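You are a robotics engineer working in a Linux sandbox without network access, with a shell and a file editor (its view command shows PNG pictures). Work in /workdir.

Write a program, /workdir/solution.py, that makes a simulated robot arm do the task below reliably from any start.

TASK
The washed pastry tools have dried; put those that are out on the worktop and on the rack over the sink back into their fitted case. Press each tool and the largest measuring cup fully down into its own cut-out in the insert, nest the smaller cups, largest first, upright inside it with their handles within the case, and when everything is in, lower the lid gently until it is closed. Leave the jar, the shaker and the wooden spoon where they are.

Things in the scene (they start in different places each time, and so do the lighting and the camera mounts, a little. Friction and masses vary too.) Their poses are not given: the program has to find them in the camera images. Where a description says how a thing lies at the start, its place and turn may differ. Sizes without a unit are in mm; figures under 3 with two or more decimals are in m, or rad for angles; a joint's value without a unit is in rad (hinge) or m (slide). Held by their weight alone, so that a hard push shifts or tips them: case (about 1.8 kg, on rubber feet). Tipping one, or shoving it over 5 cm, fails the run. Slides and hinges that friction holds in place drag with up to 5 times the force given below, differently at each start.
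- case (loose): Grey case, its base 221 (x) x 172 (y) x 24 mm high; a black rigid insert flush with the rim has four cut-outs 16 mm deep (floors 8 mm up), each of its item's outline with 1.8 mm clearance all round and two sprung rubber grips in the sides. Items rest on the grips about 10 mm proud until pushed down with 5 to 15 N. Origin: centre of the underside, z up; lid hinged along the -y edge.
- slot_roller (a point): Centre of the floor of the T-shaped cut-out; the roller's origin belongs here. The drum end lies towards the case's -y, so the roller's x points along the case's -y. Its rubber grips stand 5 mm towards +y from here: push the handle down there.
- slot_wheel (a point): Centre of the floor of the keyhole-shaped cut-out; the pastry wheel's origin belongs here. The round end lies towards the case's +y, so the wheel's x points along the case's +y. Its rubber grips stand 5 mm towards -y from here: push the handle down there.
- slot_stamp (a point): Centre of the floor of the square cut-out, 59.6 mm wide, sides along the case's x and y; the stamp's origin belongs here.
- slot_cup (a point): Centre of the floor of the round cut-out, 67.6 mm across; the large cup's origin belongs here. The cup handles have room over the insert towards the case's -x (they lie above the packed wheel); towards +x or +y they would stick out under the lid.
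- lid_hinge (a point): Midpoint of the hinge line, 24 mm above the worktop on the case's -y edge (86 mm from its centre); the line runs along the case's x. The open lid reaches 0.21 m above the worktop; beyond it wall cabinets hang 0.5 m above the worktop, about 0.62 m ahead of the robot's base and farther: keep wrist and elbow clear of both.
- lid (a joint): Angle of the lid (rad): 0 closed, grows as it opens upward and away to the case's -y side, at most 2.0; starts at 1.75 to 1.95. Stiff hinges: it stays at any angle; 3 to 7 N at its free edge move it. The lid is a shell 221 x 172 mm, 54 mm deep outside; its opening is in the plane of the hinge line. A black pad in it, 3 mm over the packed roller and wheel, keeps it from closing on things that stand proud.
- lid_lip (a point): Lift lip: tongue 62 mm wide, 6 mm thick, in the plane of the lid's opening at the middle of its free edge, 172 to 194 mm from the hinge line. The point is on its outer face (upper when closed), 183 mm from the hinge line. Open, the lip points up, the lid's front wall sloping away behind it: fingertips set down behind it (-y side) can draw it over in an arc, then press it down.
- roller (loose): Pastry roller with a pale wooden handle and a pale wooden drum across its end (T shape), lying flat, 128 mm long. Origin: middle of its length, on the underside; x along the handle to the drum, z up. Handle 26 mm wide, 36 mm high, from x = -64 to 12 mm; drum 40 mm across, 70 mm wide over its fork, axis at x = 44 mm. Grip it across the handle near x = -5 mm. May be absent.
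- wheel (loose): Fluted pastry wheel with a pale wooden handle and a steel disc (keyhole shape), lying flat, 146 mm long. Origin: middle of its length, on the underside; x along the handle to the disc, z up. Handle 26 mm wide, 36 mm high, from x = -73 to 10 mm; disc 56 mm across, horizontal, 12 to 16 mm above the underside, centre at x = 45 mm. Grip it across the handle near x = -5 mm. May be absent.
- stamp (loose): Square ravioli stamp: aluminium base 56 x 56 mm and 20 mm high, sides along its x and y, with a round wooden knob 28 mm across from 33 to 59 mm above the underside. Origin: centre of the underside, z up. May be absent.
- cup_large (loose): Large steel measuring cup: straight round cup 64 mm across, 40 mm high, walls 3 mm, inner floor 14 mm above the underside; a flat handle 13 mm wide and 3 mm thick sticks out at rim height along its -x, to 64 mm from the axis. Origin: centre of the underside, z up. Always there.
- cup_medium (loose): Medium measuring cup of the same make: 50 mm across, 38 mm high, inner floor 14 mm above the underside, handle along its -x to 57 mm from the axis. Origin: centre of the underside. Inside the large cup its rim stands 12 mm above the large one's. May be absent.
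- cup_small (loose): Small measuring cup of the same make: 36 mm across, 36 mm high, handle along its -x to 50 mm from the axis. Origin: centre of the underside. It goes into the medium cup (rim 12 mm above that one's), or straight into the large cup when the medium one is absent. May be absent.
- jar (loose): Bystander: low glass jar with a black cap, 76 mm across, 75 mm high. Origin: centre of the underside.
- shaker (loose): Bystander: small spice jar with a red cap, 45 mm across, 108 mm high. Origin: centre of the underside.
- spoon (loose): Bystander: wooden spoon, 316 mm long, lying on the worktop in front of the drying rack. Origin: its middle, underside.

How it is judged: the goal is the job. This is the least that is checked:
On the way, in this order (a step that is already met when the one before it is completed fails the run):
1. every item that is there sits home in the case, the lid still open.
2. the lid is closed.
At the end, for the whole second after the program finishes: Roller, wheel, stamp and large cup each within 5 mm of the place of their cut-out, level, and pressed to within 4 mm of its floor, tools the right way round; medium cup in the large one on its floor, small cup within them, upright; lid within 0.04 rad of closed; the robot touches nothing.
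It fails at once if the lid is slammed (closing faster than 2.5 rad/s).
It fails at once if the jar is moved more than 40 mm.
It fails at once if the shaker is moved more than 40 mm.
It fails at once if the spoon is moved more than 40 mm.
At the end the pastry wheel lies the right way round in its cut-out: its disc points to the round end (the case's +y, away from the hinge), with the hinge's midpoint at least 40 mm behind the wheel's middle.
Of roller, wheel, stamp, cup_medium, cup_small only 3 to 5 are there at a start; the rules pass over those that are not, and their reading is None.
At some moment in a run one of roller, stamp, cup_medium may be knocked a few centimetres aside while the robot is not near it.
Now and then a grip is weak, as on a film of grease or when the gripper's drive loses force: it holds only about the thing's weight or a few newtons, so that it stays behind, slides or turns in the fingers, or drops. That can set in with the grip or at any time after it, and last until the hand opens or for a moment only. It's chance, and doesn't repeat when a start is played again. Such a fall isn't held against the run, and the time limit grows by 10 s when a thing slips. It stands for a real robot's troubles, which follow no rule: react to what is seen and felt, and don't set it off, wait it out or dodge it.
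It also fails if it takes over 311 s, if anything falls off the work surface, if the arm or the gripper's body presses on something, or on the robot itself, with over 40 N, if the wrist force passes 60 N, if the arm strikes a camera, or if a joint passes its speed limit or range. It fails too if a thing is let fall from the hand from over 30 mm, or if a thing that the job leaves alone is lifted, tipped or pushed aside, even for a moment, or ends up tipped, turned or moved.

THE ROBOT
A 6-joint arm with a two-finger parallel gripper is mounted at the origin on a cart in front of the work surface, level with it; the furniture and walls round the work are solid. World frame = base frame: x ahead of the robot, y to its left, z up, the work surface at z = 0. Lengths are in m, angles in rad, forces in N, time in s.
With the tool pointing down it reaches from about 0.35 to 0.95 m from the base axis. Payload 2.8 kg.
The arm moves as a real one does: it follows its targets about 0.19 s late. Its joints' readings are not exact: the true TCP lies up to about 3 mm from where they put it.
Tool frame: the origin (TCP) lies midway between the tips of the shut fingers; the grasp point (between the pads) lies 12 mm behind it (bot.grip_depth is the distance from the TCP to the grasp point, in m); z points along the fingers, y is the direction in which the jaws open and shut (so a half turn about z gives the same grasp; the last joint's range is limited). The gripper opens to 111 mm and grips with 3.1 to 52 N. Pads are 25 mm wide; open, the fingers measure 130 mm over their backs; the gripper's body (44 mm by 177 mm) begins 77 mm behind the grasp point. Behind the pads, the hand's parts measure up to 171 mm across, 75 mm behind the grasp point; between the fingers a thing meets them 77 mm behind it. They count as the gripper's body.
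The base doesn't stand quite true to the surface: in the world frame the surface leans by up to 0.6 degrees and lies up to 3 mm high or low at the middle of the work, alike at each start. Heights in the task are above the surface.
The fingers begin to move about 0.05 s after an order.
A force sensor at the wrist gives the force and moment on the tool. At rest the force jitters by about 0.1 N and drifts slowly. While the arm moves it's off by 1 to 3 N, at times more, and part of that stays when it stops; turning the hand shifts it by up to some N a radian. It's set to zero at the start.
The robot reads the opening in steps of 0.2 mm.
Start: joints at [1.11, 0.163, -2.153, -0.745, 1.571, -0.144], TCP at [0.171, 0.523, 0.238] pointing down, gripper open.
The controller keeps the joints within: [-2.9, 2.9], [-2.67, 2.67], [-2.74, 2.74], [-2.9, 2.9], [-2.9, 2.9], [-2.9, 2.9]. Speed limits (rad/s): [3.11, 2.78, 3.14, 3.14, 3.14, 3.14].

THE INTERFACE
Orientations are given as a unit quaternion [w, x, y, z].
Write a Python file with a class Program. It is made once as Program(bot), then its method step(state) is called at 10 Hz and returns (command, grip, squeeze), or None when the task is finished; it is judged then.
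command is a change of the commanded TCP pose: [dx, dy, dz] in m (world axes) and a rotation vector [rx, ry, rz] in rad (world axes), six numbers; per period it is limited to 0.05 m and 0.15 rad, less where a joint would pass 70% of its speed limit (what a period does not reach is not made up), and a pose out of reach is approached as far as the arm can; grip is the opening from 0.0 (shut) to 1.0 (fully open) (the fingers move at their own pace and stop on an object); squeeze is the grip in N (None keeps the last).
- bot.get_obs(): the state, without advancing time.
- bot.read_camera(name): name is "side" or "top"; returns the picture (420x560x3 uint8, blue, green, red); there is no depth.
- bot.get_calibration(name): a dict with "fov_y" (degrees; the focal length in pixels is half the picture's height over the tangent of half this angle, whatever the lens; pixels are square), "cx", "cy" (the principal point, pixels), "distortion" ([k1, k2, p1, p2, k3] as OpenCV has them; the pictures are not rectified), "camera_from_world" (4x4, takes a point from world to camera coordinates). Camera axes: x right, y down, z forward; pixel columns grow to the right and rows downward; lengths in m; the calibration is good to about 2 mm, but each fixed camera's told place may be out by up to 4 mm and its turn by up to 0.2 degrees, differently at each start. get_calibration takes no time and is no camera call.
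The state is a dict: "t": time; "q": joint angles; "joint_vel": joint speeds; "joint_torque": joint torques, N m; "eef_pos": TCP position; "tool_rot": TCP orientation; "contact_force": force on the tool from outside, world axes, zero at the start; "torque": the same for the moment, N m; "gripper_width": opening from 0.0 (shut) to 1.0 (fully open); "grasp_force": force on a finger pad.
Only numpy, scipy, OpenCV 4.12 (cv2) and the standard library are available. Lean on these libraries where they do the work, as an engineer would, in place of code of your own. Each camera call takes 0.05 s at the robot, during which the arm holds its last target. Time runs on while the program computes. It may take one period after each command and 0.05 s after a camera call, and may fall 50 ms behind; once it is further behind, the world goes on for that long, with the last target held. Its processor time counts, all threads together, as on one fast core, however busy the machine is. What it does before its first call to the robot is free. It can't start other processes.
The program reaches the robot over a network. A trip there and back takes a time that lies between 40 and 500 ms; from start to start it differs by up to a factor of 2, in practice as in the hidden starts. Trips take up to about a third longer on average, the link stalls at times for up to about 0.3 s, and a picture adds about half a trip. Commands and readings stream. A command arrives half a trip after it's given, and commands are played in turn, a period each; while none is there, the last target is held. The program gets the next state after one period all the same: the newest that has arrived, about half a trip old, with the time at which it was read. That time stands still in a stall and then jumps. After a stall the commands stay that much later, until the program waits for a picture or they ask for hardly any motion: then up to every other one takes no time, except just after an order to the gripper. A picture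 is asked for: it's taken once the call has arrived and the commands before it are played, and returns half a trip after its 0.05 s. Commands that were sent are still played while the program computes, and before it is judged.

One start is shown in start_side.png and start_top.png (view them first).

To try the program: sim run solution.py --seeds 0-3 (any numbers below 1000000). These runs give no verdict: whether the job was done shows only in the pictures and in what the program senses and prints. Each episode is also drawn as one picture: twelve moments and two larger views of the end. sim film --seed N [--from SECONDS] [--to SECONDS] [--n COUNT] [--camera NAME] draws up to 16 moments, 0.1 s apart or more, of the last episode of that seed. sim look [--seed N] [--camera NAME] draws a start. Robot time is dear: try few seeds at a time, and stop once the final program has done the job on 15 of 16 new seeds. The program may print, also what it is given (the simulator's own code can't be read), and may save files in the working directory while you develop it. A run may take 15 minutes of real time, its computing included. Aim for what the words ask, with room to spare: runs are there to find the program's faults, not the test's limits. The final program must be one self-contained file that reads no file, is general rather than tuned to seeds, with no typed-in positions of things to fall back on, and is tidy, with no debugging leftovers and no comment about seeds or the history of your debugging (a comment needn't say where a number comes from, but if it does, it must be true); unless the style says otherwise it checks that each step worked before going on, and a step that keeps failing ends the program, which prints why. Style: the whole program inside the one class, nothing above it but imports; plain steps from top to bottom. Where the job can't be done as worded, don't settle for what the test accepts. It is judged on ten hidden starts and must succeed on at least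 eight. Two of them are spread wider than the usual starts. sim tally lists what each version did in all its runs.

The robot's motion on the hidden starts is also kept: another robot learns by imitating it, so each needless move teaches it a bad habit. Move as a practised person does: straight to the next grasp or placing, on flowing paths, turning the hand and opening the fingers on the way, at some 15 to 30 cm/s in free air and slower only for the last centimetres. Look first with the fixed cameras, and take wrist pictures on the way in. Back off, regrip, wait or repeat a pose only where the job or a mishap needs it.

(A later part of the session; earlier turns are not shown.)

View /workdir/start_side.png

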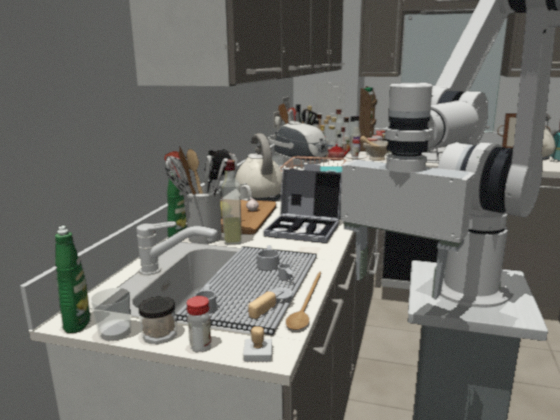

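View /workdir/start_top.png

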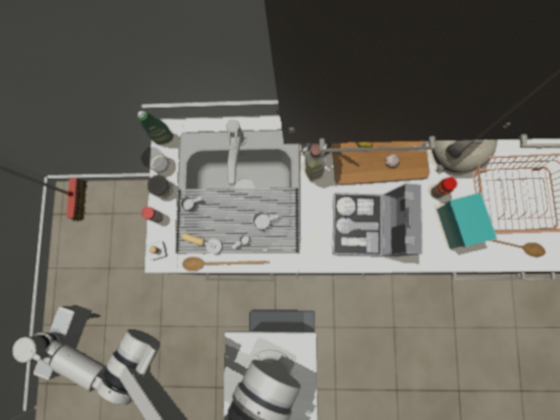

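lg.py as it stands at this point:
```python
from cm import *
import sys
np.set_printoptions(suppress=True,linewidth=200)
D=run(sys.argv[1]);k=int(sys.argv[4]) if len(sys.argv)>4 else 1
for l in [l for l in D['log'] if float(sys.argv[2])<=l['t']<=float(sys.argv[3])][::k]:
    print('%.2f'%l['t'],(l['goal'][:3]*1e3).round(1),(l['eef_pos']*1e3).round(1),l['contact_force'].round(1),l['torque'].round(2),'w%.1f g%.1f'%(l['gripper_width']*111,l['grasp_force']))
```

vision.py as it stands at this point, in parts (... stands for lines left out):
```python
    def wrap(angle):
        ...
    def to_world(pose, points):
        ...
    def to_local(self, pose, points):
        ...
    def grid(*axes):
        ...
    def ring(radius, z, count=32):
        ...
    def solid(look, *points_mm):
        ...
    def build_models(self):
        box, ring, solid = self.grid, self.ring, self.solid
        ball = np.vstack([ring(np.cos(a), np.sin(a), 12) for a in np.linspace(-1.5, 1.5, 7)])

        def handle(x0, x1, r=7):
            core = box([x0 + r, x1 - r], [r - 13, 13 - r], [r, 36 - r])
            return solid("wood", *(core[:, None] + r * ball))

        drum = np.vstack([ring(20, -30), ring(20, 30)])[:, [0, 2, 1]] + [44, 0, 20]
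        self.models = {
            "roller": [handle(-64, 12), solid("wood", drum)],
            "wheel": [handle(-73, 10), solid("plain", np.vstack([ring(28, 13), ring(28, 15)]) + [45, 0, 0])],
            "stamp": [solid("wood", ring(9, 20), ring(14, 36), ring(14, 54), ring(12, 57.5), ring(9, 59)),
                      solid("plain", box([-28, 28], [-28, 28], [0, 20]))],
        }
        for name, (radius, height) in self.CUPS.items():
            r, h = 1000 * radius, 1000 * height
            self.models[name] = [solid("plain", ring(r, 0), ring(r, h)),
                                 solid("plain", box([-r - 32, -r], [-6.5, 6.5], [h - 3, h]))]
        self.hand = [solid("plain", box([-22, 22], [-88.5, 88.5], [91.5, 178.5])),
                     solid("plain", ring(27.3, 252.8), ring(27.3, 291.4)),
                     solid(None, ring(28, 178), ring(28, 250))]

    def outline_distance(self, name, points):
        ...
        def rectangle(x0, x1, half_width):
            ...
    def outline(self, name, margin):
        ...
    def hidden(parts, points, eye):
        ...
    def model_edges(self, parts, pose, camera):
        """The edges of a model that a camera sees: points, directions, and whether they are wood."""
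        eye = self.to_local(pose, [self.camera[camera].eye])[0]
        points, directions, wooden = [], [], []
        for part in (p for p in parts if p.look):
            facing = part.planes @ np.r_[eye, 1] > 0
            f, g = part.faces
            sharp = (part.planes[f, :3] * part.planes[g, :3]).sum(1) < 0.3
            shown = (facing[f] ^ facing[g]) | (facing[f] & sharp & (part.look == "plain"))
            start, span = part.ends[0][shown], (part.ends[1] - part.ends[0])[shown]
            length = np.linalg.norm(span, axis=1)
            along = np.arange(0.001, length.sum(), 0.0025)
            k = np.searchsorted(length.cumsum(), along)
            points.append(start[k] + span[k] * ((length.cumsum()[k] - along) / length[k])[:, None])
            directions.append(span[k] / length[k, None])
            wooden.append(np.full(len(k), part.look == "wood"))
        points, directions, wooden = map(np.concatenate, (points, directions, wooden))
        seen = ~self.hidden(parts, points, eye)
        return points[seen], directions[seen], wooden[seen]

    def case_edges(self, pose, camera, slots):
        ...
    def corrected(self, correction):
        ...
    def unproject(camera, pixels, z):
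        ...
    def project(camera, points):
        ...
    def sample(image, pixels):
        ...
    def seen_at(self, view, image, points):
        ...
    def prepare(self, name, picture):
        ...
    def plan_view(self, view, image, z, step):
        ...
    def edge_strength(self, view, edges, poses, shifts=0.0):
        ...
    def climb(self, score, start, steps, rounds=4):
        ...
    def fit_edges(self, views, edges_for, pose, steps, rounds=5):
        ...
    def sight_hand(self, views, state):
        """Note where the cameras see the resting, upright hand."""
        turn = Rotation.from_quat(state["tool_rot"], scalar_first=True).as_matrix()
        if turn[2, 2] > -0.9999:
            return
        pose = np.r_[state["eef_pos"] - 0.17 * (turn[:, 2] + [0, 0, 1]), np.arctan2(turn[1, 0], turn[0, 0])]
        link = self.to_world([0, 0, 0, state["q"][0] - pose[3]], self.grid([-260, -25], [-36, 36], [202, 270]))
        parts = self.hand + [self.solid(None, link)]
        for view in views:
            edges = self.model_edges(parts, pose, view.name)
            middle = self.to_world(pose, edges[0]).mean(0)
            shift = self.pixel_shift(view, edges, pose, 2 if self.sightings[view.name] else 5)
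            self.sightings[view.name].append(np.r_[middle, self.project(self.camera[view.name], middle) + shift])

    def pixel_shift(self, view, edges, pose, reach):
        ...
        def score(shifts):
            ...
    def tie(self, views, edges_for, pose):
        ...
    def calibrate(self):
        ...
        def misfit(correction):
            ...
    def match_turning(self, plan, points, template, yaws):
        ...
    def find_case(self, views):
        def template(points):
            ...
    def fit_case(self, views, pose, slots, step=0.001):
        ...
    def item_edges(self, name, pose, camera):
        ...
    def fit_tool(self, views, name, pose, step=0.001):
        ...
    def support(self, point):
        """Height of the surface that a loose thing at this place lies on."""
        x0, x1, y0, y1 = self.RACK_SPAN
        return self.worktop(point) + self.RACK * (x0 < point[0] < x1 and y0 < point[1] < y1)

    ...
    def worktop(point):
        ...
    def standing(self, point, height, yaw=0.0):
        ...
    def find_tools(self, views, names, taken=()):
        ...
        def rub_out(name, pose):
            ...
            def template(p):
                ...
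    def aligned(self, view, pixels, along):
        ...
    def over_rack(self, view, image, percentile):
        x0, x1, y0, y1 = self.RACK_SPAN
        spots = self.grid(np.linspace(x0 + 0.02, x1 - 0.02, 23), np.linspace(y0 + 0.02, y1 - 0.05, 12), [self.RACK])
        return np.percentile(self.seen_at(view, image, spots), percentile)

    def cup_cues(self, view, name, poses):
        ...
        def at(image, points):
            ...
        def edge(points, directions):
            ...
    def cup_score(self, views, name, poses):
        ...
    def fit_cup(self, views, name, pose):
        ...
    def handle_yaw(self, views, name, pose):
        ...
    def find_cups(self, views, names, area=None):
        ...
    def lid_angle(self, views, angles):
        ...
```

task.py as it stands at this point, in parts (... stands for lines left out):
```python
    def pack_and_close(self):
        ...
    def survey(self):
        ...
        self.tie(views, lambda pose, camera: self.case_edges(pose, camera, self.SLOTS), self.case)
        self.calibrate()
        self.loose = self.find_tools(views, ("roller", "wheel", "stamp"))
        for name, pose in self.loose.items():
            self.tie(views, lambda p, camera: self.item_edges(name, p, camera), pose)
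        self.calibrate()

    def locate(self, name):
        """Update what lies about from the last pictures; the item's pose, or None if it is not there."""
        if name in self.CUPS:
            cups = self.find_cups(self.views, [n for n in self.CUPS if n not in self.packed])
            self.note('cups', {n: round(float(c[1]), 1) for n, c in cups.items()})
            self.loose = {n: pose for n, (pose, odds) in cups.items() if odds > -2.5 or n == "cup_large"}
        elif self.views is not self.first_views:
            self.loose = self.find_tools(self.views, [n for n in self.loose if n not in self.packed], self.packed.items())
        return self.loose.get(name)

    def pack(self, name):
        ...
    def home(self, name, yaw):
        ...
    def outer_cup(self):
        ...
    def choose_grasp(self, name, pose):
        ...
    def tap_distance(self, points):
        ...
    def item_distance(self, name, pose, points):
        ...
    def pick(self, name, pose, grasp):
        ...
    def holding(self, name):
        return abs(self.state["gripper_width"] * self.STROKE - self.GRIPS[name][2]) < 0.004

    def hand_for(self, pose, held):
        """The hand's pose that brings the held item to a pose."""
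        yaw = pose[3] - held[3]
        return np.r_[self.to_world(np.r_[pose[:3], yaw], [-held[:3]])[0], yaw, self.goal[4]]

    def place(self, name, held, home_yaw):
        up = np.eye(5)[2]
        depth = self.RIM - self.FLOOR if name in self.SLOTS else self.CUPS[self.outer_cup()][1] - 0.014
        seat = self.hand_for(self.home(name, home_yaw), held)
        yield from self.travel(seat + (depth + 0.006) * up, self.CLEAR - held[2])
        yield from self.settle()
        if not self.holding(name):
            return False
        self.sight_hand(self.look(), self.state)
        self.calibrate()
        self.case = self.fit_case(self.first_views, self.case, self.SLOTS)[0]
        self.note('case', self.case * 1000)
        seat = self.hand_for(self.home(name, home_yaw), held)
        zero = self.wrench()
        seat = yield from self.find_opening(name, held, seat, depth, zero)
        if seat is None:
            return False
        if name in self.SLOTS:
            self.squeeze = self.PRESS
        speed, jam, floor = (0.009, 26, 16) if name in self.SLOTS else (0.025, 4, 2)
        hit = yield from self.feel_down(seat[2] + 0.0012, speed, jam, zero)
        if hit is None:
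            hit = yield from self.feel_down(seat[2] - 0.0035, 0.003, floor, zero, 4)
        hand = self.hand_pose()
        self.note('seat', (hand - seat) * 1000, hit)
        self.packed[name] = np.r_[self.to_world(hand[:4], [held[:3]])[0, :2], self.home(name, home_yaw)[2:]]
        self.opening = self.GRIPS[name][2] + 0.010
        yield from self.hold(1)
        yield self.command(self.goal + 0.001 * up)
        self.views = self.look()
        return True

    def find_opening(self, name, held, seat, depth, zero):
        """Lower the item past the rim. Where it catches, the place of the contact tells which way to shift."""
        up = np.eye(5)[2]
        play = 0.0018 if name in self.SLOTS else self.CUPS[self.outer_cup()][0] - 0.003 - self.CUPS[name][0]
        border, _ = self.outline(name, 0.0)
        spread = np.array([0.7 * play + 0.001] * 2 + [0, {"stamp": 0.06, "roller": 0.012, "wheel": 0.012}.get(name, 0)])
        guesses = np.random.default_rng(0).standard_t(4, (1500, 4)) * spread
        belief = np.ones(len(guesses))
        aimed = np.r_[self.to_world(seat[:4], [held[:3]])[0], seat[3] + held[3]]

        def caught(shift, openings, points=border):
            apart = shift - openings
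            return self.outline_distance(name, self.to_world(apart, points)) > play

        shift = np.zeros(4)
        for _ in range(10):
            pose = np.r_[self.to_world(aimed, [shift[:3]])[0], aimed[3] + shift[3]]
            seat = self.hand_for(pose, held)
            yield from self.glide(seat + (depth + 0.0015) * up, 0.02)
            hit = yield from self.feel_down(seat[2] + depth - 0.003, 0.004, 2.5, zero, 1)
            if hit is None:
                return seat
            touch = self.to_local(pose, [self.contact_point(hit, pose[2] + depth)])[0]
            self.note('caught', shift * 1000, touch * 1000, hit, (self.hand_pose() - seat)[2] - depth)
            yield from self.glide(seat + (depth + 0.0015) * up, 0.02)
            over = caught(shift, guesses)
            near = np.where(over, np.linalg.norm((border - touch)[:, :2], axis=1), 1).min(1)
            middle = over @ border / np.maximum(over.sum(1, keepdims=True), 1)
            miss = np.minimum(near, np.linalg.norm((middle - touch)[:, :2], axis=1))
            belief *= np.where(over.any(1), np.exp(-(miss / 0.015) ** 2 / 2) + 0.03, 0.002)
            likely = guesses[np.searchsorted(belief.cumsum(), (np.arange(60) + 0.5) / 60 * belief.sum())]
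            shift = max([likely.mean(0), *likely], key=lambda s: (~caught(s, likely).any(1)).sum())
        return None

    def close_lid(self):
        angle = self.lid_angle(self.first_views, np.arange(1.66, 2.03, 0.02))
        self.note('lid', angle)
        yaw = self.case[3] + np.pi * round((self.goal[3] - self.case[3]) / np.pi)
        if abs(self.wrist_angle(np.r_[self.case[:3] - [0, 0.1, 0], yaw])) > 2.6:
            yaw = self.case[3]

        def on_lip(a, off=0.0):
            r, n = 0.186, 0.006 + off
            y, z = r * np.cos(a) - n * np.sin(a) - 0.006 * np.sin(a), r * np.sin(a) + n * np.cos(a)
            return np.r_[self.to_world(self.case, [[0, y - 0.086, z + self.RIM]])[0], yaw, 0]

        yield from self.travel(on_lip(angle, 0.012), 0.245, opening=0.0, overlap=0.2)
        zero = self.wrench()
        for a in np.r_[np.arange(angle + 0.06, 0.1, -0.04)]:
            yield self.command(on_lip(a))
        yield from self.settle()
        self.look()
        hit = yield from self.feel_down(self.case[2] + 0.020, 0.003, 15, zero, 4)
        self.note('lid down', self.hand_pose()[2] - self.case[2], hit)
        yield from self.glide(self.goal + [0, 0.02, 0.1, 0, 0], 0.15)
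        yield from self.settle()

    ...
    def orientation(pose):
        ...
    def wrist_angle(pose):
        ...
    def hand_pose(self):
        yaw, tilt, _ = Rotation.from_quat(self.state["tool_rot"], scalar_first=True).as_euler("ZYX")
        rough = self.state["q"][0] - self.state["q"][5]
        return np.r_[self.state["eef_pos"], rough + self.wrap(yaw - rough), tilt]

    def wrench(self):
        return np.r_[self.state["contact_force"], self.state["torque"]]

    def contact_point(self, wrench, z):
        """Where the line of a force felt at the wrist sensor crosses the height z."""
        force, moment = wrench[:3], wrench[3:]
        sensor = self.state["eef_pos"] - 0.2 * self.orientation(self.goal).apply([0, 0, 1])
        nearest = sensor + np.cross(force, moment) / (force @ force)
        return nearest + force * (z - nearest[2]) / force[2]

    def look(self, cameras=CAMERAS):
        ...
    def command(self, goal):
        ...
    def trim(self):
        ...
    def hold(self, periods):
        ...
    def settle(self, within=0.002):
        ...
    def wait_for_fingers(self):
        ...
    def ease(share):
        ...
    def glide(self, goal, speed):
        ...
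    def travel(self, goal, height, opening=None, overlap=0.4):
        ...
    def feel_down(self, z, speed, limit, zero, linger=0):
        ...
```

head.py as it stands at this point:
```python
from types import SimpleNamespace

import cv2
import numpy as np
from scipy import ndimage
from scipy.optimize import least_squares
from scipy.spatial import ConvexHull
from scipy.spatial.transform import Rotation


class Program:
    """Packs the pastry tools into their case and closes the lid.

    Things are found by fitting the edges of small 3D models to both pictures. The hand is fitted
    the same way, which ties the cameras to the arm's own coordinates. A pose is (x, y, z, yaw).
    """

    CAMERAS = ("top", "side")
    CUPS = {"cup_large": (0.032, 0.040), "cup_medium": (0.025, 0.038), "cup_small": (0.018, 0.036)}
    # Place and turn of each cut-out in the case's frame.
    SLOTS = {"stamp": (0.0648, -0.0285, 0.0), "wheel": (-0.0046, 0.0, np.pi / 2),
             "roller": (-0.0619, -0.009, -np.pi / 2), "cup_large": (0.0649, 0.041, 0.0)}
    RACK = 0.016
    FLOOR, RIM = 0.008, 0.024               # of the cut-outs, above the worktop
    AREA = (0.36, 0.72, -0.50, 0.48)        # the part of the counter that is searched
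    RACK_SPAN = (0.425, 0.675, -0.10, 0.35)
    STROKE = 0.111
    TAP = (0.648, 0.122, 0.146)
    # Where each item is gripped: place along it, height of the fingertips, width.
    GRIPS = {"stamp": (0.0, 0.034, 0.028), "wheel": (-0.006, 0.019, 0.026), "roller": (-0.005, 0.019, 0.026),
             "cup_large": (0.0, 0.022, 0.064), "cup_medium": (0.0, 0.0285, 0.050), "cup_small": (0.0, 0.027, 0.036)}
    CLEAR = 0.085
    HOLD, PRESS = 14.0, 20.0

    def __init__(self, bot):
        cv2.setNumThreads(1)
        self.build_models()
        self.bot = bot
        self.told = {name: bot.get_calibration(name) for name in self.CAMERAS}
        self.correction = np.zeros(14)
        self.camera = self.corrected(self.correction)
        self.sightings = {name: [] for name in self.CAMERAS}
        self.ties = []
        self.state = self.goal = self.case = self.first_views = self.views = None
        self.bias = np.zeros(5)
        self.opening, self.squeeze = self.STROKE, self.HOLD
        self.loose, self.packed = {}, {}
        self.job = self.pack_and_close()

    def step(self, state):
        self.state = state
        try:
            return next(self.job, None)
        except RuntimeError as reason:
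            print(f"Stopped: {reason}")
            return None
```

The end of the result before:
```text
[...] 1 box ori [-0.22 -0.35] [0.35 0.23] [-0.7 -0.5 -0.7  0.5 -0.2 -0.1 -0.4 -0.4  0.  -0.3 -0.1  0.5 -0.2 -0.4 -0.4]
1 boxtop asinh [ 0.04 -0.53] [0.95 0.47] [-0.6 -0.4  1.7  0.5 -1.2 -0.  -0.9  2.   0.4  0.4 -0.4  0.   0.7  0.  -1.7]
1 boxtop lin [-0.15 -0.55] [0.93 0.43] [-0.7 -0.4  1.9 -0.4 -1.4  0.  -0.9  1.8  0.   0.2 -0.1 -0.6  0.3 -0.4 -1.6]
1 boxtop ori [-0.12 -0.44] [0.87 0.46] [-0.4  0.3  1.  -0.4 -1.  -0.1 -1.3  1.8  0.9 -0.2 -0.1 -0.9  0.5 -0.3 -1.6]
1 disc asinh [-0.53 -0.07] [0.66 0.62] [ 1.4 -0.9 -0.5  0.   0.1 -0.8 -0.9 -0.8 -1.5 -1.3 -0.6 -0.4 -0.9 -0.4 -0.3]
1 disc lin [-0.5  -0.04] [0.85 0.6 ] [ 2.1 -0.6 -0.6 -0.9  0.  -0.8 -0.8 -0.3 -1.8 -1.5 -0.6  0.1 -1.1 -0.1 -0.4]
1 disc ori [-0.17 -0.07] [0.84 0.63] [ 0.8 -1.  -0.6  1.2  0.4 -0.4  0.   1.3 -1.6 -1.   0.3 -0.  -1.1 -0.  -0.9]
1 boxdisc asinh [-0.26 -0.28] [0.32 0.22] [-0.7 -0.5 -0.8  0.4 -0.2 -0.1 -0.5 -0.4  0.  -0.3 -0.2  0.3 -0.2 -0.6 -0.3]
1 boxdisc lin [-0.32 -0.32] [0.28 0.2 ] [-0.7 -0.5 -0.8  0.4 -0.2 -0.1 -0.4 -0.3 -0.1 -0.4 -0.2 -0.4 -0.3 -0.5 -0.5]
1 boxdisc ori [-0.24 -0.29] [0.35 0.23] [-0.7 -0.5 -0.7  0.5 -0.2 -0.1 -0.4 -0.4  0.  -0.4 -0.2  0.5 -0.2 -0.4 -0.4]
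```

```bash
cd /workdir; python3 - <<'E'
s=open('vision.py').read()
s=s.replace('''        self.hand = [solid("plain", box([-22, 22], [-88.5, 88.5], [91.5, 178.5])),
                     solid("plain", ring(27.3, 252.8), ring(27.3, 291.4)),
                     solid(None, ring(28, 178), ring(28, 250))]
''','''        self.hand = [solid("plain", box([-22.1, 22.1], [-88.8, 88.8], [96.2, 183])),
                     solid(None, ring(32, 183), ring(32, 245))]
''')
s=s.replace('''        link = self.to_world([0, 0, 0, state["q"][0] - pose[3]], self.grid([-260, -25], [-36, 36], [202, 270]))
        parts = self.hand + [self.solid(None, link)]
''','''        arm = [0, 0, 0, state["q"][0] - pose[3]]
        wrist = self.to_world(arm, np.vstack([self.ring(27.6, 255.5), self.ring(27.6, 296)]) + [0, -1, 0])
        link = self.to_world(arm, self.grid([-260, -25], [-40, 40], [205, 273]))
        parts = self.hand + [self.solid("plain", wrist), self.solid(None, link)]
''')
s=s.replace('''            middle = self.to_world(pose, edges[0]).mean(0)
''','''            if view.name == "top":          # of the wrist, only its top stands out from above
                edges = [e[np.abs(edges[0][:, 2] - 0.245) > 0.05] for e in edges]
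            middle = self.to_world(pose, edges[0]).mean(0)
''')
s=s.replace("np.arange(0.001, length.sum(), 0.0025)","np.arange(0.001, length.sum() - 0.0001, 0.0025)")
s=s.replace('''        x0, x1, y0, y1 = self.RACK_SPAN
        return self.worktop(point) +''','''        if self.case is not None and (np.abs(self.to_local(self.case, [[*point[:2], 0]])[0, :2]) < [0.11, 0.086]).all():
            return self.worktop(point) + self.RIM
        x0, x1, y0, y1 = self.RACK_SPAN
        return self.worktop(point) +''')
open('vision.py','w').write(s)

s=open('task.py').read()
a=s.index("    def locate");b=s.index("    def home")
s=s[:a].rstrip()+'''
        self.loose.update({name: pose for name, (pose, odds) in self.find_cups(views, self.CUPS).items() if odds > 1})

    def locate(self, name):
        """The item's pose in the last pictures, or None if it is not there."""
        if name in self.CUPS:
            cups = self.find_cups(self.views, [n for n in self.CUPS if n not in self.packed])
            self.note('cups', {n: round(float(c[1]), 1) for n, c in cups.items()})
            found = {n: pose for n, (pose, odds) in cups.items() if odds > -2.5 or n == "cup_large"}
        elif name in self.loose and self.views is not self.first_views:
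            found = self.find_tools(self.views, self.loose, self.packed.items())
        else:
            found = self.loose
        for n in found:
            if n in self.loose and np.linalg.norm((found[n] - self.loose[n])[:2]) > .008: self.note('MOVED', n, found[n] - self.loose[n])
        self.loose.update(found)
        return found.get(name)

    def pack(self, name):
        for attempt in range(4):
            pose = self.locate(name)
            if pose is None:
                return
            grasp, home_yaw = self.choose_grasp(name, pose)
            self.note(name, pose, grasp)
            held = yield from self.pick(name, pose, grasp)
            if held is not None and (yield from self.place(name, held, home_yaw)):
                del self.loose[name]
                return
            self.note('FAILED')
            yield from self.stand_back()
        raise RuntimeError(f"the {name} could not be packed")

    def stand_back(self):
        """After a mishap: take the hand out of the cameras' way and look again."""
        y = self.goal[1] + (0.2 if self.goal[1] < 0.1 else -0.2)
        yield from self.travel(np.r_[0.45, y, 0.2, np.clip(self.goal[3], -2, 2), 0], 0.2)
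        yield from self.settle()
        self.views = self.look()

'''+s[b:]
a=s.index("    def place");b=s.index("    def close_lid")
s=s[:a]+'''    def place(self, name, held, home_yaw):
        up = np.eye(5)[2]
        depth = self.RIM - self.FLOOR if name in self.SLOTS else self.CUPS[self.outer_cup()][1] - 0.014
        seat = self.hand_for(self.home(name, home_yaw), held)
        for command in self.travel(seat + (depth + 0.005) * up, self.CLEAR - held[2]):
            yield command
            if not self.holding(name):
                return False
        yield from self.settle()
        if name in self.SLOTS:
            self.squeeze = self.PRESS
            self.sight_hand(self.look(), self.state)
            self.calibrate()
            self.case = self.fit_case(self.first_views, self.case, self.SLOTS)[0]
            self.note('case', self.case * 1000)
        seat = self.hand_for(self.home(name, home_yaw), held)
        zero = self.wrench()
        yield from self.glide(seat + (depth + 0.002) * up, 0.02)
        seated = yield from self.insert(name, held, seat[2], depth, zero)
        hand = self.hand_pose()
        self.note('seat', seated, (hand - seat)[:3] * 1000, (self.wrench() - zero)[:3])
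        self.packed[name] = np.r_[self.to_world(hand[:4], [held[:3]])[0, :2], self.home(name, home_yaw)[2:]]
        self.opening = self.GRIPS[name][2] + 0.010
        yield self.command(np.r_[hand[:3] + 0.003 * up[:3], self.goal[3:]])
        yield from self.hold(1)
        self.views = self.look()
        return True

    def insert(self, name, held, floor, depth, zero):
        """Feel the held item past the rim and press it down; True once it is firm at the right height.

        Where it catches, the moment at the wrist tells on which side, and it is slid the other way.
        """
        sprung = name in self.SLOTS
        firm = 19 if sprung else 3
        centre = self.to_world(held, [[self.GRIPS[name][0], 0, 0]])
        was_caught, sliding, stamp = False, 0, None
        for _ in range(140):
            felt, hand, goal = self.wrench() - zero, self.hand_pose(), self.goal.copy()
            fresh, stamp = self.state["t"] != stamp, self.state["t"]
            above = hand[2] - floor
            lever = self.lever(felt, self.to_world(hand[:4], centre)[0] + [0, 0, np.clip(depth - above, 0, 0.008)])
            load = np.linalg.norm(lever)
            at_rim = above > depth - 0.0045
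            caught = felt[2] > 1.8 if at_rim else above > 0.003 and load > max(0.2, 0.018 * felt[2])
            if np.linalg.norm(felt[:3]) > 32 or (not at_rim and felt[2] > firm + 7 * (sprung and above > 0.002)):
                return above < 0.002
            if above < -0.0025 or sliding > 45 or not self.holding(name):
                return False
            if caught and fresh:
                if not was_caught: self.note('caught', round(above * 1000, 1), lever / felt[2] * 1000, felt[:3])
                sliding += 1
                goal[:2] -= 0.0004 * lever / max(load, 0.008 * felt[2])
                goal[2] = goal[2] + 0.00003 * (felt[2] - 4) * at_rim if was_caught else hand[2]
            elif fresh:
                near_contact = above > depth - 0.001 or goal[2] < floor + 0.0012
                speed = (0.0045 if at_rim else 0.003) if near_contact else 0.007 if sprung else 0.022
                goal[2] = max(goal[2] - speed / 10, -np.inf if near_contact else floor + 0.001)
            goal[:2] += fresh * np.clip(0.00004 * (felt[:2] - np.clip(felt[:2], -2, 2)), -0.0004, 0.0004)
            was_caught = caught
            yield self.command(goal)
        return False

'''+s[b:]
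a=s.index("    def contact_point");b=s.index("    def look")
s=s[:a]+'''    def lever(self, wrench, point):
        """Upward force times its level offset from a point, from a wrench felt at the wrist sensor."""
        sensor = self.state["eef_pos"] - 0.2 * self.orientation(self.goal).apply([0, 0, 1])
        moment = wrench[3:] + np.cross(sensor - point, wrench[:3])
        return np.array([-moment[1], moment[0]])

'''+s[b:]
open('task.py','w').write(s)
E
sed -i 's/14.0, 20.0/16.0, 30.0/; s/0.019, 0.026/0.020, 0.026/g' head.py
cat > go.sh <<'E'
#!/bin/bash
cat head.py task.py vision.py devtail.py > dev.py
for s in "$@"; do sim run dev.py --seeds $s | grep -v '^1 run\|printed:' | sed 's/(forces smoothed.*limit)//'; mv data/r_* data/run$s.pkl; done
E
./go.sh 1 2
```

```text
seed 1: ran (76.55 s, 1.81 s of it while the program computed)
  peaks : {'wrist_N': 27.28, 'joint_speed': 0.42}
    0.3 stamp [ 0.485  0.394 -0.002  0.215] [0.485 0.394 0.032 1.393 0.   ]
    4.7 width 0.02763495854361932
    5.0 held [ -1.551   0.406 -34.759] -1.1697706107058896
    9.9 case [ 501.25  -303.812   -2.09    60.   ]
    12.0 caught 10.3 [ 1090.343 -1302.212] [ 0.61 -0.87 -0.14]
    14.9 seat True [ 0.806 -0.767 -0.185] [-6.649  8.594 21.527]
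    15.4 roller [0.456 0.215 0.014 4.749] [0.455 0.22  0.034 1.607 0.   ]
    19.8 width 0.02608740086517664
    20.2 held [ -6.138   0.916 -21.662] 3.141592653589793
    24.3 case [ 501.188 -304.375   -2.09    59.375]
    26.8 caught 7.8 [23.907 56.716] [-2.369  0.178  3.29 ]
    29.1 seat True [ 0.041 -0.014 -0.387] [-2.894  5.076 19.124]
    29.6 cups {'cup_large': 10.0, 'cup_small': 7.8, 'cup_medium': -4.0}
    29.6 cup_large [ 0.566  0.181  0.015 -2.392] [0.566 0.181 0.037 0.5   0.   ]
    33.9 width 0.06234446647440519
    34.2 held [ -1.5    -0.321 -23.635] -2.891592653589793
    39.9 case [ 501.   -305.     -2.09   60.  ]
    45.0 seat True [ 0.716 -0.462 -0.219] [-7.318  3.157 20.626]
    45.5 cups {'cup_small': 8.0, 'cup_medium': -4.0}
    45.5 cups {'cup_small': 8.0, 'cup_medium': -4.0}
    45.5 cup_small [0.516 0.072 0.014 0.758] [ 0.516  0.072  0.041 -2.383  0.   ]
    49.1 width 0.034488428262436914
    49.4 held [  0.062   0.17  -28.048] 3.141592653589793
    54.1 caught 20.3 [ -479.349 -2839.254] [-0.166 -1.073 -0.087]
    56.0 seat True [ 0.054 -0.348 -0.061] [-1.128  0.64   5.64 ]
    56.5 lid 1.8
    73.6 lid down 0.029696605851146442 [-5.71   3.611 17.22   0.426  1.057  0.018]
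seed 1 drawn, picture: /workdir/pics/film_45_1.png
seed 2: ran (88.1 s, 2.15 s of it while the program computed)
  peaks : {'wrist_N': 34.6, 'joint_speed': 0.34}
    0.2 stamp [ 0.415  0.399 -0.002  0.431] [0.415 0.399 0.032 1.609 0.   ]
    4.7 width 0.02763495854361932
    4.9 held [ -1.636   1.515 -34.743] -1.1875143024332235
    10.1 case [ 510.563 -319.125   -2.062 -259.375]
    12.0 caught 12.7 [25.123  1.331] [-1.128  0.201  5.26 ]
    15.4 seat True [-1.355  0.702  0.052] [ 4.64   9.568 20.633]
    15.9 roller [0.509 0.168 0.014 4.667] [0.51  0.173 0.034 1.526 0.   ]
    20.2 width 0.025866321196827687
    20.4 held [ -5.557   0.407 -21.078] 3.141592653589793
    24.3 case [ 510.    -319.875   -2.062 -261.25 ]
    27.0 caught 7.3 [24.245 -0.902] [-6.492  1.792  9.835]
    29.4 seat True [-0.097 -0.062 -0.464] [-2.205  5.047 20.73 ]
    29.9 wheel [ 0.514 -0.006  0.014  4.016] [ 0.517 -0.001  0.034  0.874  0.   ]
    33.4 width 0.025866321196827687
    33.7 held [ -6.695   0.132 -20.966] 3.141592653589793
    38.4 case [ 510.063 -320.062   -2.062 -258.75 ]
    42.7 seat True [ 0.365 -0.854  0.306] [-11.984   9.441  19.494]
    43.1 cups {'cup_small': 6.3, 'cup_large': 2.3, 'cup_medium': -6.2}
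    43.1 cup_large [ 0.606  0.196  0.015 -0.492] [ 0.606  0.196  0.037 -0.492  0.   ]
    47.5 width 0.06433418348954578
    47.8 held [ -0.293  -0.692 -23.277] 0.0
    51.6 case [ 510.    -320.062   -2.062 -258.125]
    56.1 seat True [ 1.033 -0.197 -0.443] [-8.588  6.196 20.777]
    56.6 cups {'cup_small': 6.1, 'cup_medium': -6.0}
    56.6 cups {'cup_small': 6.1, 'cup_medium': -6.0}
    56.6 cup_small [ 0.584 -0.014  0.014  2.558] [ 0.584 -0.014  0.041 -0.333  0.   ]
    59.8 width 0.03559382660418169
    60.0 held [ -1.204  -0.607 -29.036] 2.891592653589793
    66.4 caught 11.7 [    6.291 -1749.857] [ 0.051 -1.29  -0.168]
    67.8 seat True [-0.455 -0.188 -0.085] [-0.517  0.847  4.632]
    68.3 lid 2.0200000000000005
    85.1 lid down 0.02984207309351167 [-10.773   4.67   17.6     0.579   2.141   0.005]
seed 2 drawn, picture: /workdir/pics/film_46_2.png
```

```bash
cd /workdir; python3 lg.py 1 57.5 74 3; echo; python3 lg.py 2 70 80 3
```

View /workdir/pics/film_46_2.png

```text
57.52 [ 559.8 -276.7  244.7] [ 563.1 -260.3  196.5] [-0.6  0.7  0.3] [-0.01  0.01 -0.01] w46.0 g0.0
57.82 [ 542.2 -340.2  245. ] [ 561.4 -269.5  241.4] [1.5 1.  1.1] [ 0.07  0.01 -0.01] w40.2 g0.0
58.12 [ 521.9 -413.8  245. ] [ 545.7 -329.2  249.3] [-0.6 -0.   0.8] [ 0.02 -0.   -0.01] w4.4 g0.0
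58.42 [ 510.3 -455.5  243.3] [ 525.8 -400.   248.7] [1.4 0.8 0.4] [ 0.    0.01 -0.01] w0.4 g0.0
58.73 [ 510.1 -456.4  210.2] [ 511.8 -449.   243.8] [ 1.3 -0.7  1.7] [-0.05 -0.   -0.  ] w0.4 g0.0
59.02 [ 510.  -455.3  198.5] [ 511.9 -456.6  218.4] [ 0.2 -0.9 -0.5] [ 0.01 -0.01 -0.01] w0.4 g0.0
59.32 [ 508.7 -433.9  204.2] [ 509.9 -455.   199.2] [0.5 0.5 0.2] [-0.02 -0.01 -0.01] w0.4 g0.0
59.62 [ 507.4 -411.9  207.4] [ 504.9 -440.9  199.9] [ 1.7 -5.2 -3.5] [-1.1  -0.29 -0.02] w0.4 g2.6
59.92 [ 506.1 -389.7  207.9] [ 503.7 -419.8  203.6] [ 2.  -5.4 -4.4] [-1.13 -0.3  -0.02] w0.4 g2.7
60.23 [ 504.7 -367.4  205.7] [ 502.5 -397.   204.7] [ 1.  -5.9 -4.9] [-1.24 -0.29 -0.06] w0.4 g2.9
60.52 [ 503.4 -345.5  200.8] [ 501.4 -375.   203.3] [ 0.5 -6.6 -4.6] [-1.39 -0.19 -0.03] w0.4 g2.9
60.82 [ 502.2 -324.2  193.4] [ 500.3 -353.8  199.4] [ 0.4 -7.3 -3.2] [-1.41 -0.26 -0.02] w0.4 g2.8
61.12 [ 500.9 -303.9  183.5] [ 499.2 -332.   192.6] [ 0.4 -5.9 -2.3] [-1.47 -0.2  -0.02] w0.4 g2.7
61.42 [ 499.8 -284.8  171.3] [ 498.2 -311.7  183.5] [ 0.6 -5.5 -2.2] [-1.44 -0.09 -0.02] w0.4 g2.6
61.73 [ 498.7 -267.3  157. ] [ 497.9 -293.   175.9] [ 0.3 -6.8 -0.9] [-1.39  0.12 -0.02] w0.4 g2.4
62.02 [ 497.8 -251.5  140.7] [ 497.4 -275.9  163.6] [-1.7 -4.2  2.9] [-0.81  0.43  0.01] w0.4 g2.4
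62.33 [ 497.  -237.8  122.7] [ 496.7 -257.6  145.7] [-4.  -3.7  2.2] [-0.96  0.71  0.01] w0.4 g2.3
62.62 [ 496.3 -226.2  103.2] [ 496.1 -244.   128.6] [-2.7 -4.9  1. ] [-1.06  0.53 -0.03] w0.4 g2.2
62.92 [ 495.7 -217.    82.6] [ 495.8 -232.1  109.5] [-1.2 -4.1  3.2] [-1.    0.34  0.01] w0.4 g2.1
63.22 [ 495.3 -210.3   61.1] [ 495.5 -222.5   89.2] [ 0.3 -4.3  2.2] [-0.99  0.2  -0.01] w0.4 g2.0
63.52 [ 495.2 -208.7   53.8] [ 495.4 -212.5   66. ] [ 0.6 -4.1  2.4] [-0.84  0.   -0.02] w0.4 g1.9
63.82 [ 495.2 -208.7   53.8] [ 495.  -208.1   54.1] [ 0.1 -1.5  2.1] [-0.45  0.06 -0.03] w0.4 g1.1
64.43 [ 495.2 -208.6   52.9] [ 495.4 -207.8   54.5] [-0.   0.4  0.2] [-0.01 -0.   -0.  ] w0.4 g0.0
64.72 [ 495.2 -208.6   52. ] [ 495.6 -207.9   54. ] [0.1 1.2 4.4] [0.14 0.04 0.02] w0.4 g1.9
65.03 [ 495.3 -208.3   51.1] [ 495.5 -207.8   52.8] [2.  2.9 4.7] [ 0.52 -0.37 -0.02] w0.4 g1.9
65.33 [ 495.4 -207.9   50.2] [ 495.4 -207.7   51.8] [2.8 3.3 4.5] [ 0.53 -0.5  -0.03] w0.4 g1.9
65.62 [ 495.6 -207.6   49.3] [ 495.3 -207.6   50.8] [3.  2.4 4.6] [ 0.32 -0.55 -0.01] w0.4 g1.9
65.92 [ 495.7 -207.5   48.4] [ 495.3 -207.3   49.9] [ 2.3 -1.3  3.6] [-0.31 -0.51 -0.03] w0.4 g1.8
66.22 [ 495.9 -207.6   47.5] [ 495.2 -207.1   48.9] [ 2.8 -1.9  3.6] [-0.44 -0.61 -0.03] w0.4 g1.8
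66.53 [ 496.1 -207.6   46.6] [ 495.1 -206.9   47.8] [ 3.  -1.7  3.8] [-0.43 -0.61 -0.05] w0.4 g1.8
66.83 [ 496.1 -207.5   45.7] [ 495.2 -206.8   46.6] [-2.   1.5  3.8] [0.15 0.36 0.01] w0.4 g1.9
67.12 [ 495.9 -207.3   44.8] [ 495.9 -207.    46.2] [-3.5  1.8  4.2] [0.24 0.67 0.02] w0.4 g1.9
67.42 [ 495.5 -207.2   43.9] [ 496.1 -207.    45.6] [-3.5  1.1  4.1] [0.2  0.72 0.02] w0.4 g1.9
67.72 [ 495.2 -207.    43. ] [ 496.3 -207.1   45. ] [-3.3  2.2  4. ] [0.33 0.66 0.02] w0.4 g1.9
68.03 [ 495.  -206.7   42.1] [ 496.5 -207.    44.3] [-3.1  2.3  4.1] [0.37 0.63 0.03] w0.4 g1.9
68.33 [ 494.8 -206.4   41.2] [ 496.6 -207.1   43.6] [-2.1  3.   3.9] [0.44 0.48 0.  ] w0.4 g1.9
68.62 [ 494.8 -206.3   40.3] [ 496.4 -207.    43. ] [ 3.6 -0.   4. ] [-0.12 -0.69 -0.05] w0.4 g1.8
68.92 [ 495.  -206.3   39.4] [ 495.3 -206.3   41.4] [ 3.4 -1.1  3.9] [-0.28 -0.68 -0.02] w0.4 g1.8
69.23 [ 495.1 -206.3   38.5] [ 495.  -205.5   39.9] [ 1.1 -1.7  3.8] [-0.46 -0.23 -0.02] w0.4 g1.7
69.53 [ 495.1 -206.3   37.6] [ 495.  -205.5   39.1] [ 0.5 -0.9  4. ] [-0.27 -0.16 -0.02] w0.4 g1.8
69.83 [ 495.2 -206.3   36.7] [ 494.9 -205.4   38.2] [ 2.  -0.5  3.7] [-0.15 -0.43 -0.  ] w0.4 g1.8
70.12 [ 495.4 -206.3   35.8] [ 494.9 -205.3   37.2] [ 3.5 -0.1  3.9] [-0.11 -0.74 -0.06] w0.4 g1.8
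70.42 [ 495.7 -206.3   34.9] [ 494.6 -205.2   36.1] [ 3.3 -0.1  3.8] [-0.14 -0.68 -0.04] w0.4 g1.8
70.72 [ 495.8 -206.2   34. ] [ 494.5 -205.1   34.8] [-0.1  2.9  3.6] [0.47 0.11 0.01] w0.4 g1.9
71.03 [ 495.8 -206.    33.1] [ 495.6 -205.8   34.4] [0.2 0.7 0. ] [ 0.01  0.01 -0.  ] w0.4 g0.0
71.33 [ 495.6 -205.9   32.2] [ 495.8 -205.8   33.9] [-3.5 -0.4  3.7] [-0.17  0.72  0.01] w0.4 g1.8
71.62 [ 495.4 -205.9   31.3] [ 495.8 -205.7   33. ] [-2.2 -0.3  3.9] [-0.22  0.54 -0.01] w0.4 g1.8
71.92 [ 495.2 -205.9   30.4] [ 495.8 -205.7   32.2] [-1.9  0.   4.3] [-0.07  0.45 -0.  ] w0.4 g1.8
72.23 [ 495.2 -205.9   29.5] [ 495.7 -205.6   31.3] [-1.1  0.6  4.1] [-0.01  0.27 -0.  ] w0.4 g1.8
72.53 [ 495.2 -205.9   28.6] [ 495.7 -205.6   30.5] [-0.6 -0.6  4. ] [-0.21  0.08 -0.01] w0.4 g1.8
72.83 [ 495.2 -205.9   27.7] [ 495.7 -205.4   29.6] [ 0.4 -2.3  4. ] [-0.59 -0.07 -0.03] w0.4 g1.8
73.12 [ 495.2 -205.9   26.8] [ 495.6 -205.3   28.6] [ 1.9 -2.2  4.6] [-0.54 -0.39 -0.02] w0.4 g1.8
73.42 [ 495.3 -205.9   25.9] [ 495.6 -205.2   27.8] [-0.8  0.9 11.2] [ 0.08  0.11 -0.01] w0.4 g5.3
73.69 [ 495.3 -201.9   48.5] [ 495.7 -205.2   27.6] [-10.6   6.4  25. ] [ 1.18  2.09 -0.01] w0.4 g12.3

70.01 [ 488.  -457.9  245. ] [ 531.7 -383.7  248.6] [-1.6  0.6 -0.1] [ 0. -0.  0.] w0.4 g0.0
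70.31 [ 463.5 -499.5  244.4] [ 492.1 -450.9  250.2] [-1.1  2.2  0.8] [-0.01  0.   -0.01] w0.4 g0.0
70.60 [ 461.9 -502.2  208.4] [ 466.3 -494.   246. ] [-0.7 -1.1 -0.3] [-0.04  0.02 -0.01] w0.4 g0.0
70.91 [ 461.9 -502.2  181.7] [ 464.  -503.2  215.7] [-0.3 -1.5 -1.2] [-0.    0.   -0.01] w0.4 g0.0
71.20 [ 465.5 -488.6  188.6] [ 462.7 -501.9  184.4] [ 0.1 -0.1 -0.1] [-0.01  0.01 -0.  ] w0.4 g0.0
71.50 [ 470.7 -469.   197.3] [ 461.8 -493.4  184.4] [-1.3  0.7 -0.5] [-0.01  0.01 -0.  ] w0.4 g0.0
71.81 [ 476.1 -448.4  203.5] [ 470.6 -471.4  198.3] [ 0.7  0.7 -0.6] [-0.22 -0.03 -0.02] w0.4 g0.8
72.11 [ 481.7 -427.2  207.1] [ 476.  -451.2  204.4] [ 1.9 -7.  -2.5] [-1.3  -0.31 -0.05] w0.4 g2.8
72.41 [ 487.4 -405.7  208. ] [ 481.5 -429.7  208.1] [ 4.4 -7.  -1. ] [-1.45 -0.79 -0.07] w0.4 g2.9
72.71 [ 493.1 -384.1  206.3] [ 486.7 -407.6  209. ] [ 5.1 -7.7  2. ] [-1.49 -0.97 -0.1 ] w0.4 g3.0
73.01 [ 498.7 -362.8  201.8] [ 492.4 -385.9  207.3] [ 4.  -7.3  1.1] [-1.45 -0.92 -0.09] w0.4 g2.9
73.30 [ 504.2 -342.   194.9] [ 497.8 -365.2  203.3] [ 4.3 -7.2  1.4] [-1.39 -0.93 -0.07] w0.4 g2.8
73.61 [ 509.4 -322.2  185.4] [ 503.3 -343.8  196.5] [ 3.3 -6.5  0.2] [-1.42 -0.63 -0.06] w0.4 g2.7
73.91 [ 514.4 -303.5  173.6] [ 507.9 -323.9  190.1] [-2.2 -7.  -1.5] [-1.32  0.42 -0.01] w0.4 g2.5
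74.21 [ 518.9 -286.2  159.5] [ 513.2 -305.4  179.7] [-2.5 -4.7  0.3] [-1.07  0.51 -0.02] w0.4 g2.4
74.51 [ 523.  -270.7  143.6] [ 518.1 -288.1  166. ] [-3.  -5.   0.5] [-1.04  0.47 -0.02] w0.4 g2.3
74.80 [ 526.6 -257.   125.8] [ 522.3 -272.9  150.8] [-1.6 -4.1  0.7] [-0.98  0.44 -0.02] w0.4 g2.2
75.10 [ 529.7 -245.4  106.6] [ 526.2 -259.   133.3] [-2.5 -3.7  2.7] [-0.96  0.44 -0.01] w0.4 g2.2
75.41 [ 532.2 -236.2   86.1] [ 529.6 -247.1  113.7] [-2.2 -4.5  1.6] [-0.98  0.47 -0.03] w0.4 g2.1
75.71 [ 534.  -229.3   64.8] [ 532.4 -237.7   93.4] [-2.5 -5.   1.9] [-0.99  0.5  -0.  ] w0.4 g2.0
76.01 [ 534.8 -226.1   50.2] [ 534.5 -230.5   71.5] [-2.5 -2.7  4. ] [-0.63  0.6  -0.  ] w0.4 g1.9
76.31 [ 534.8 -226.1   50.2] [ 534.9 -225.5   51. ] [ 2.1 -3.   3.4] [-0.59 -0.46 -0.02] w0.4 g1.8
76.85 [ 534.8 -226.    49.6] [ 534.9 -225.4   51. ] [-0.4 -0.2  0.1] [-0.08  0.03 -0.01] w0.4 g0.2
77.15 [ 534.8 -225.9   48.7] [ 535.  -225.4   50.3] [-0.4  1.5  3.9] [ 0.37 -0.04  0.02] w0.4 g1.9
77.44 [ 534.9 -225.5   47.8] [ 535.  -225.3   49.4] [1.5 2.8 4.3] [ 0.59 -0.32  0.01] w0.4 g1.9
77.75 [ 534.9 -225.4   46.9] [ 535.1 -225.1   48.5] [ 0.5 -2.1  3.8] [-0.43 -0.07 -0.01] w0.4 g1.8
78.05 [ 534.9 -225.4   46. ] [ 535.  -224.9   47.5] [ 1.1 -2.3  3.5] [-0.56 -0.2  -0.02] w0.4 g1.8
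78.35 [ 535.  -225.4   45.1] [ 535.1 -224.8   46.7] [ 1.9 -3.   3.3] [-0.58 -0.45 -0.01] w0.4 g1.8
78.65 [ 535.2 -225.4   44.2] [ 535.  -224.7   46. ] [ 3.4 -3.   3.5] [-0.52 -0.67 -0.03] w0.4 g1.8
78.95 [ 535.6 -225.4   43.3] [ 534.9 -224.5   44.8] [ 4.  -2.   3.8] [-0.37 -0.75 -0.03] w0.4 g1.8
79.24 [ 535.9 -225.4   42.4] [ 534.6 -224.3   43.6] [ 3.6 -1.1  4. ] [-0.26 -0.72 -0.04] w0.4 g1.9
79.55 [ 536.  -225.2   41.5] [ 534.8 -224.2   42.4] [-2.3  2.3  3.9] [0.43 0.46 0.01] w0.4 g1.9
79.85 [ 535.9 -225.1   40.6] [ 535.8 -225.1   42.2] [ 0.   0.1 -0.1] [ 0.01  0.01 -0.01] w0.4 g0.0
```

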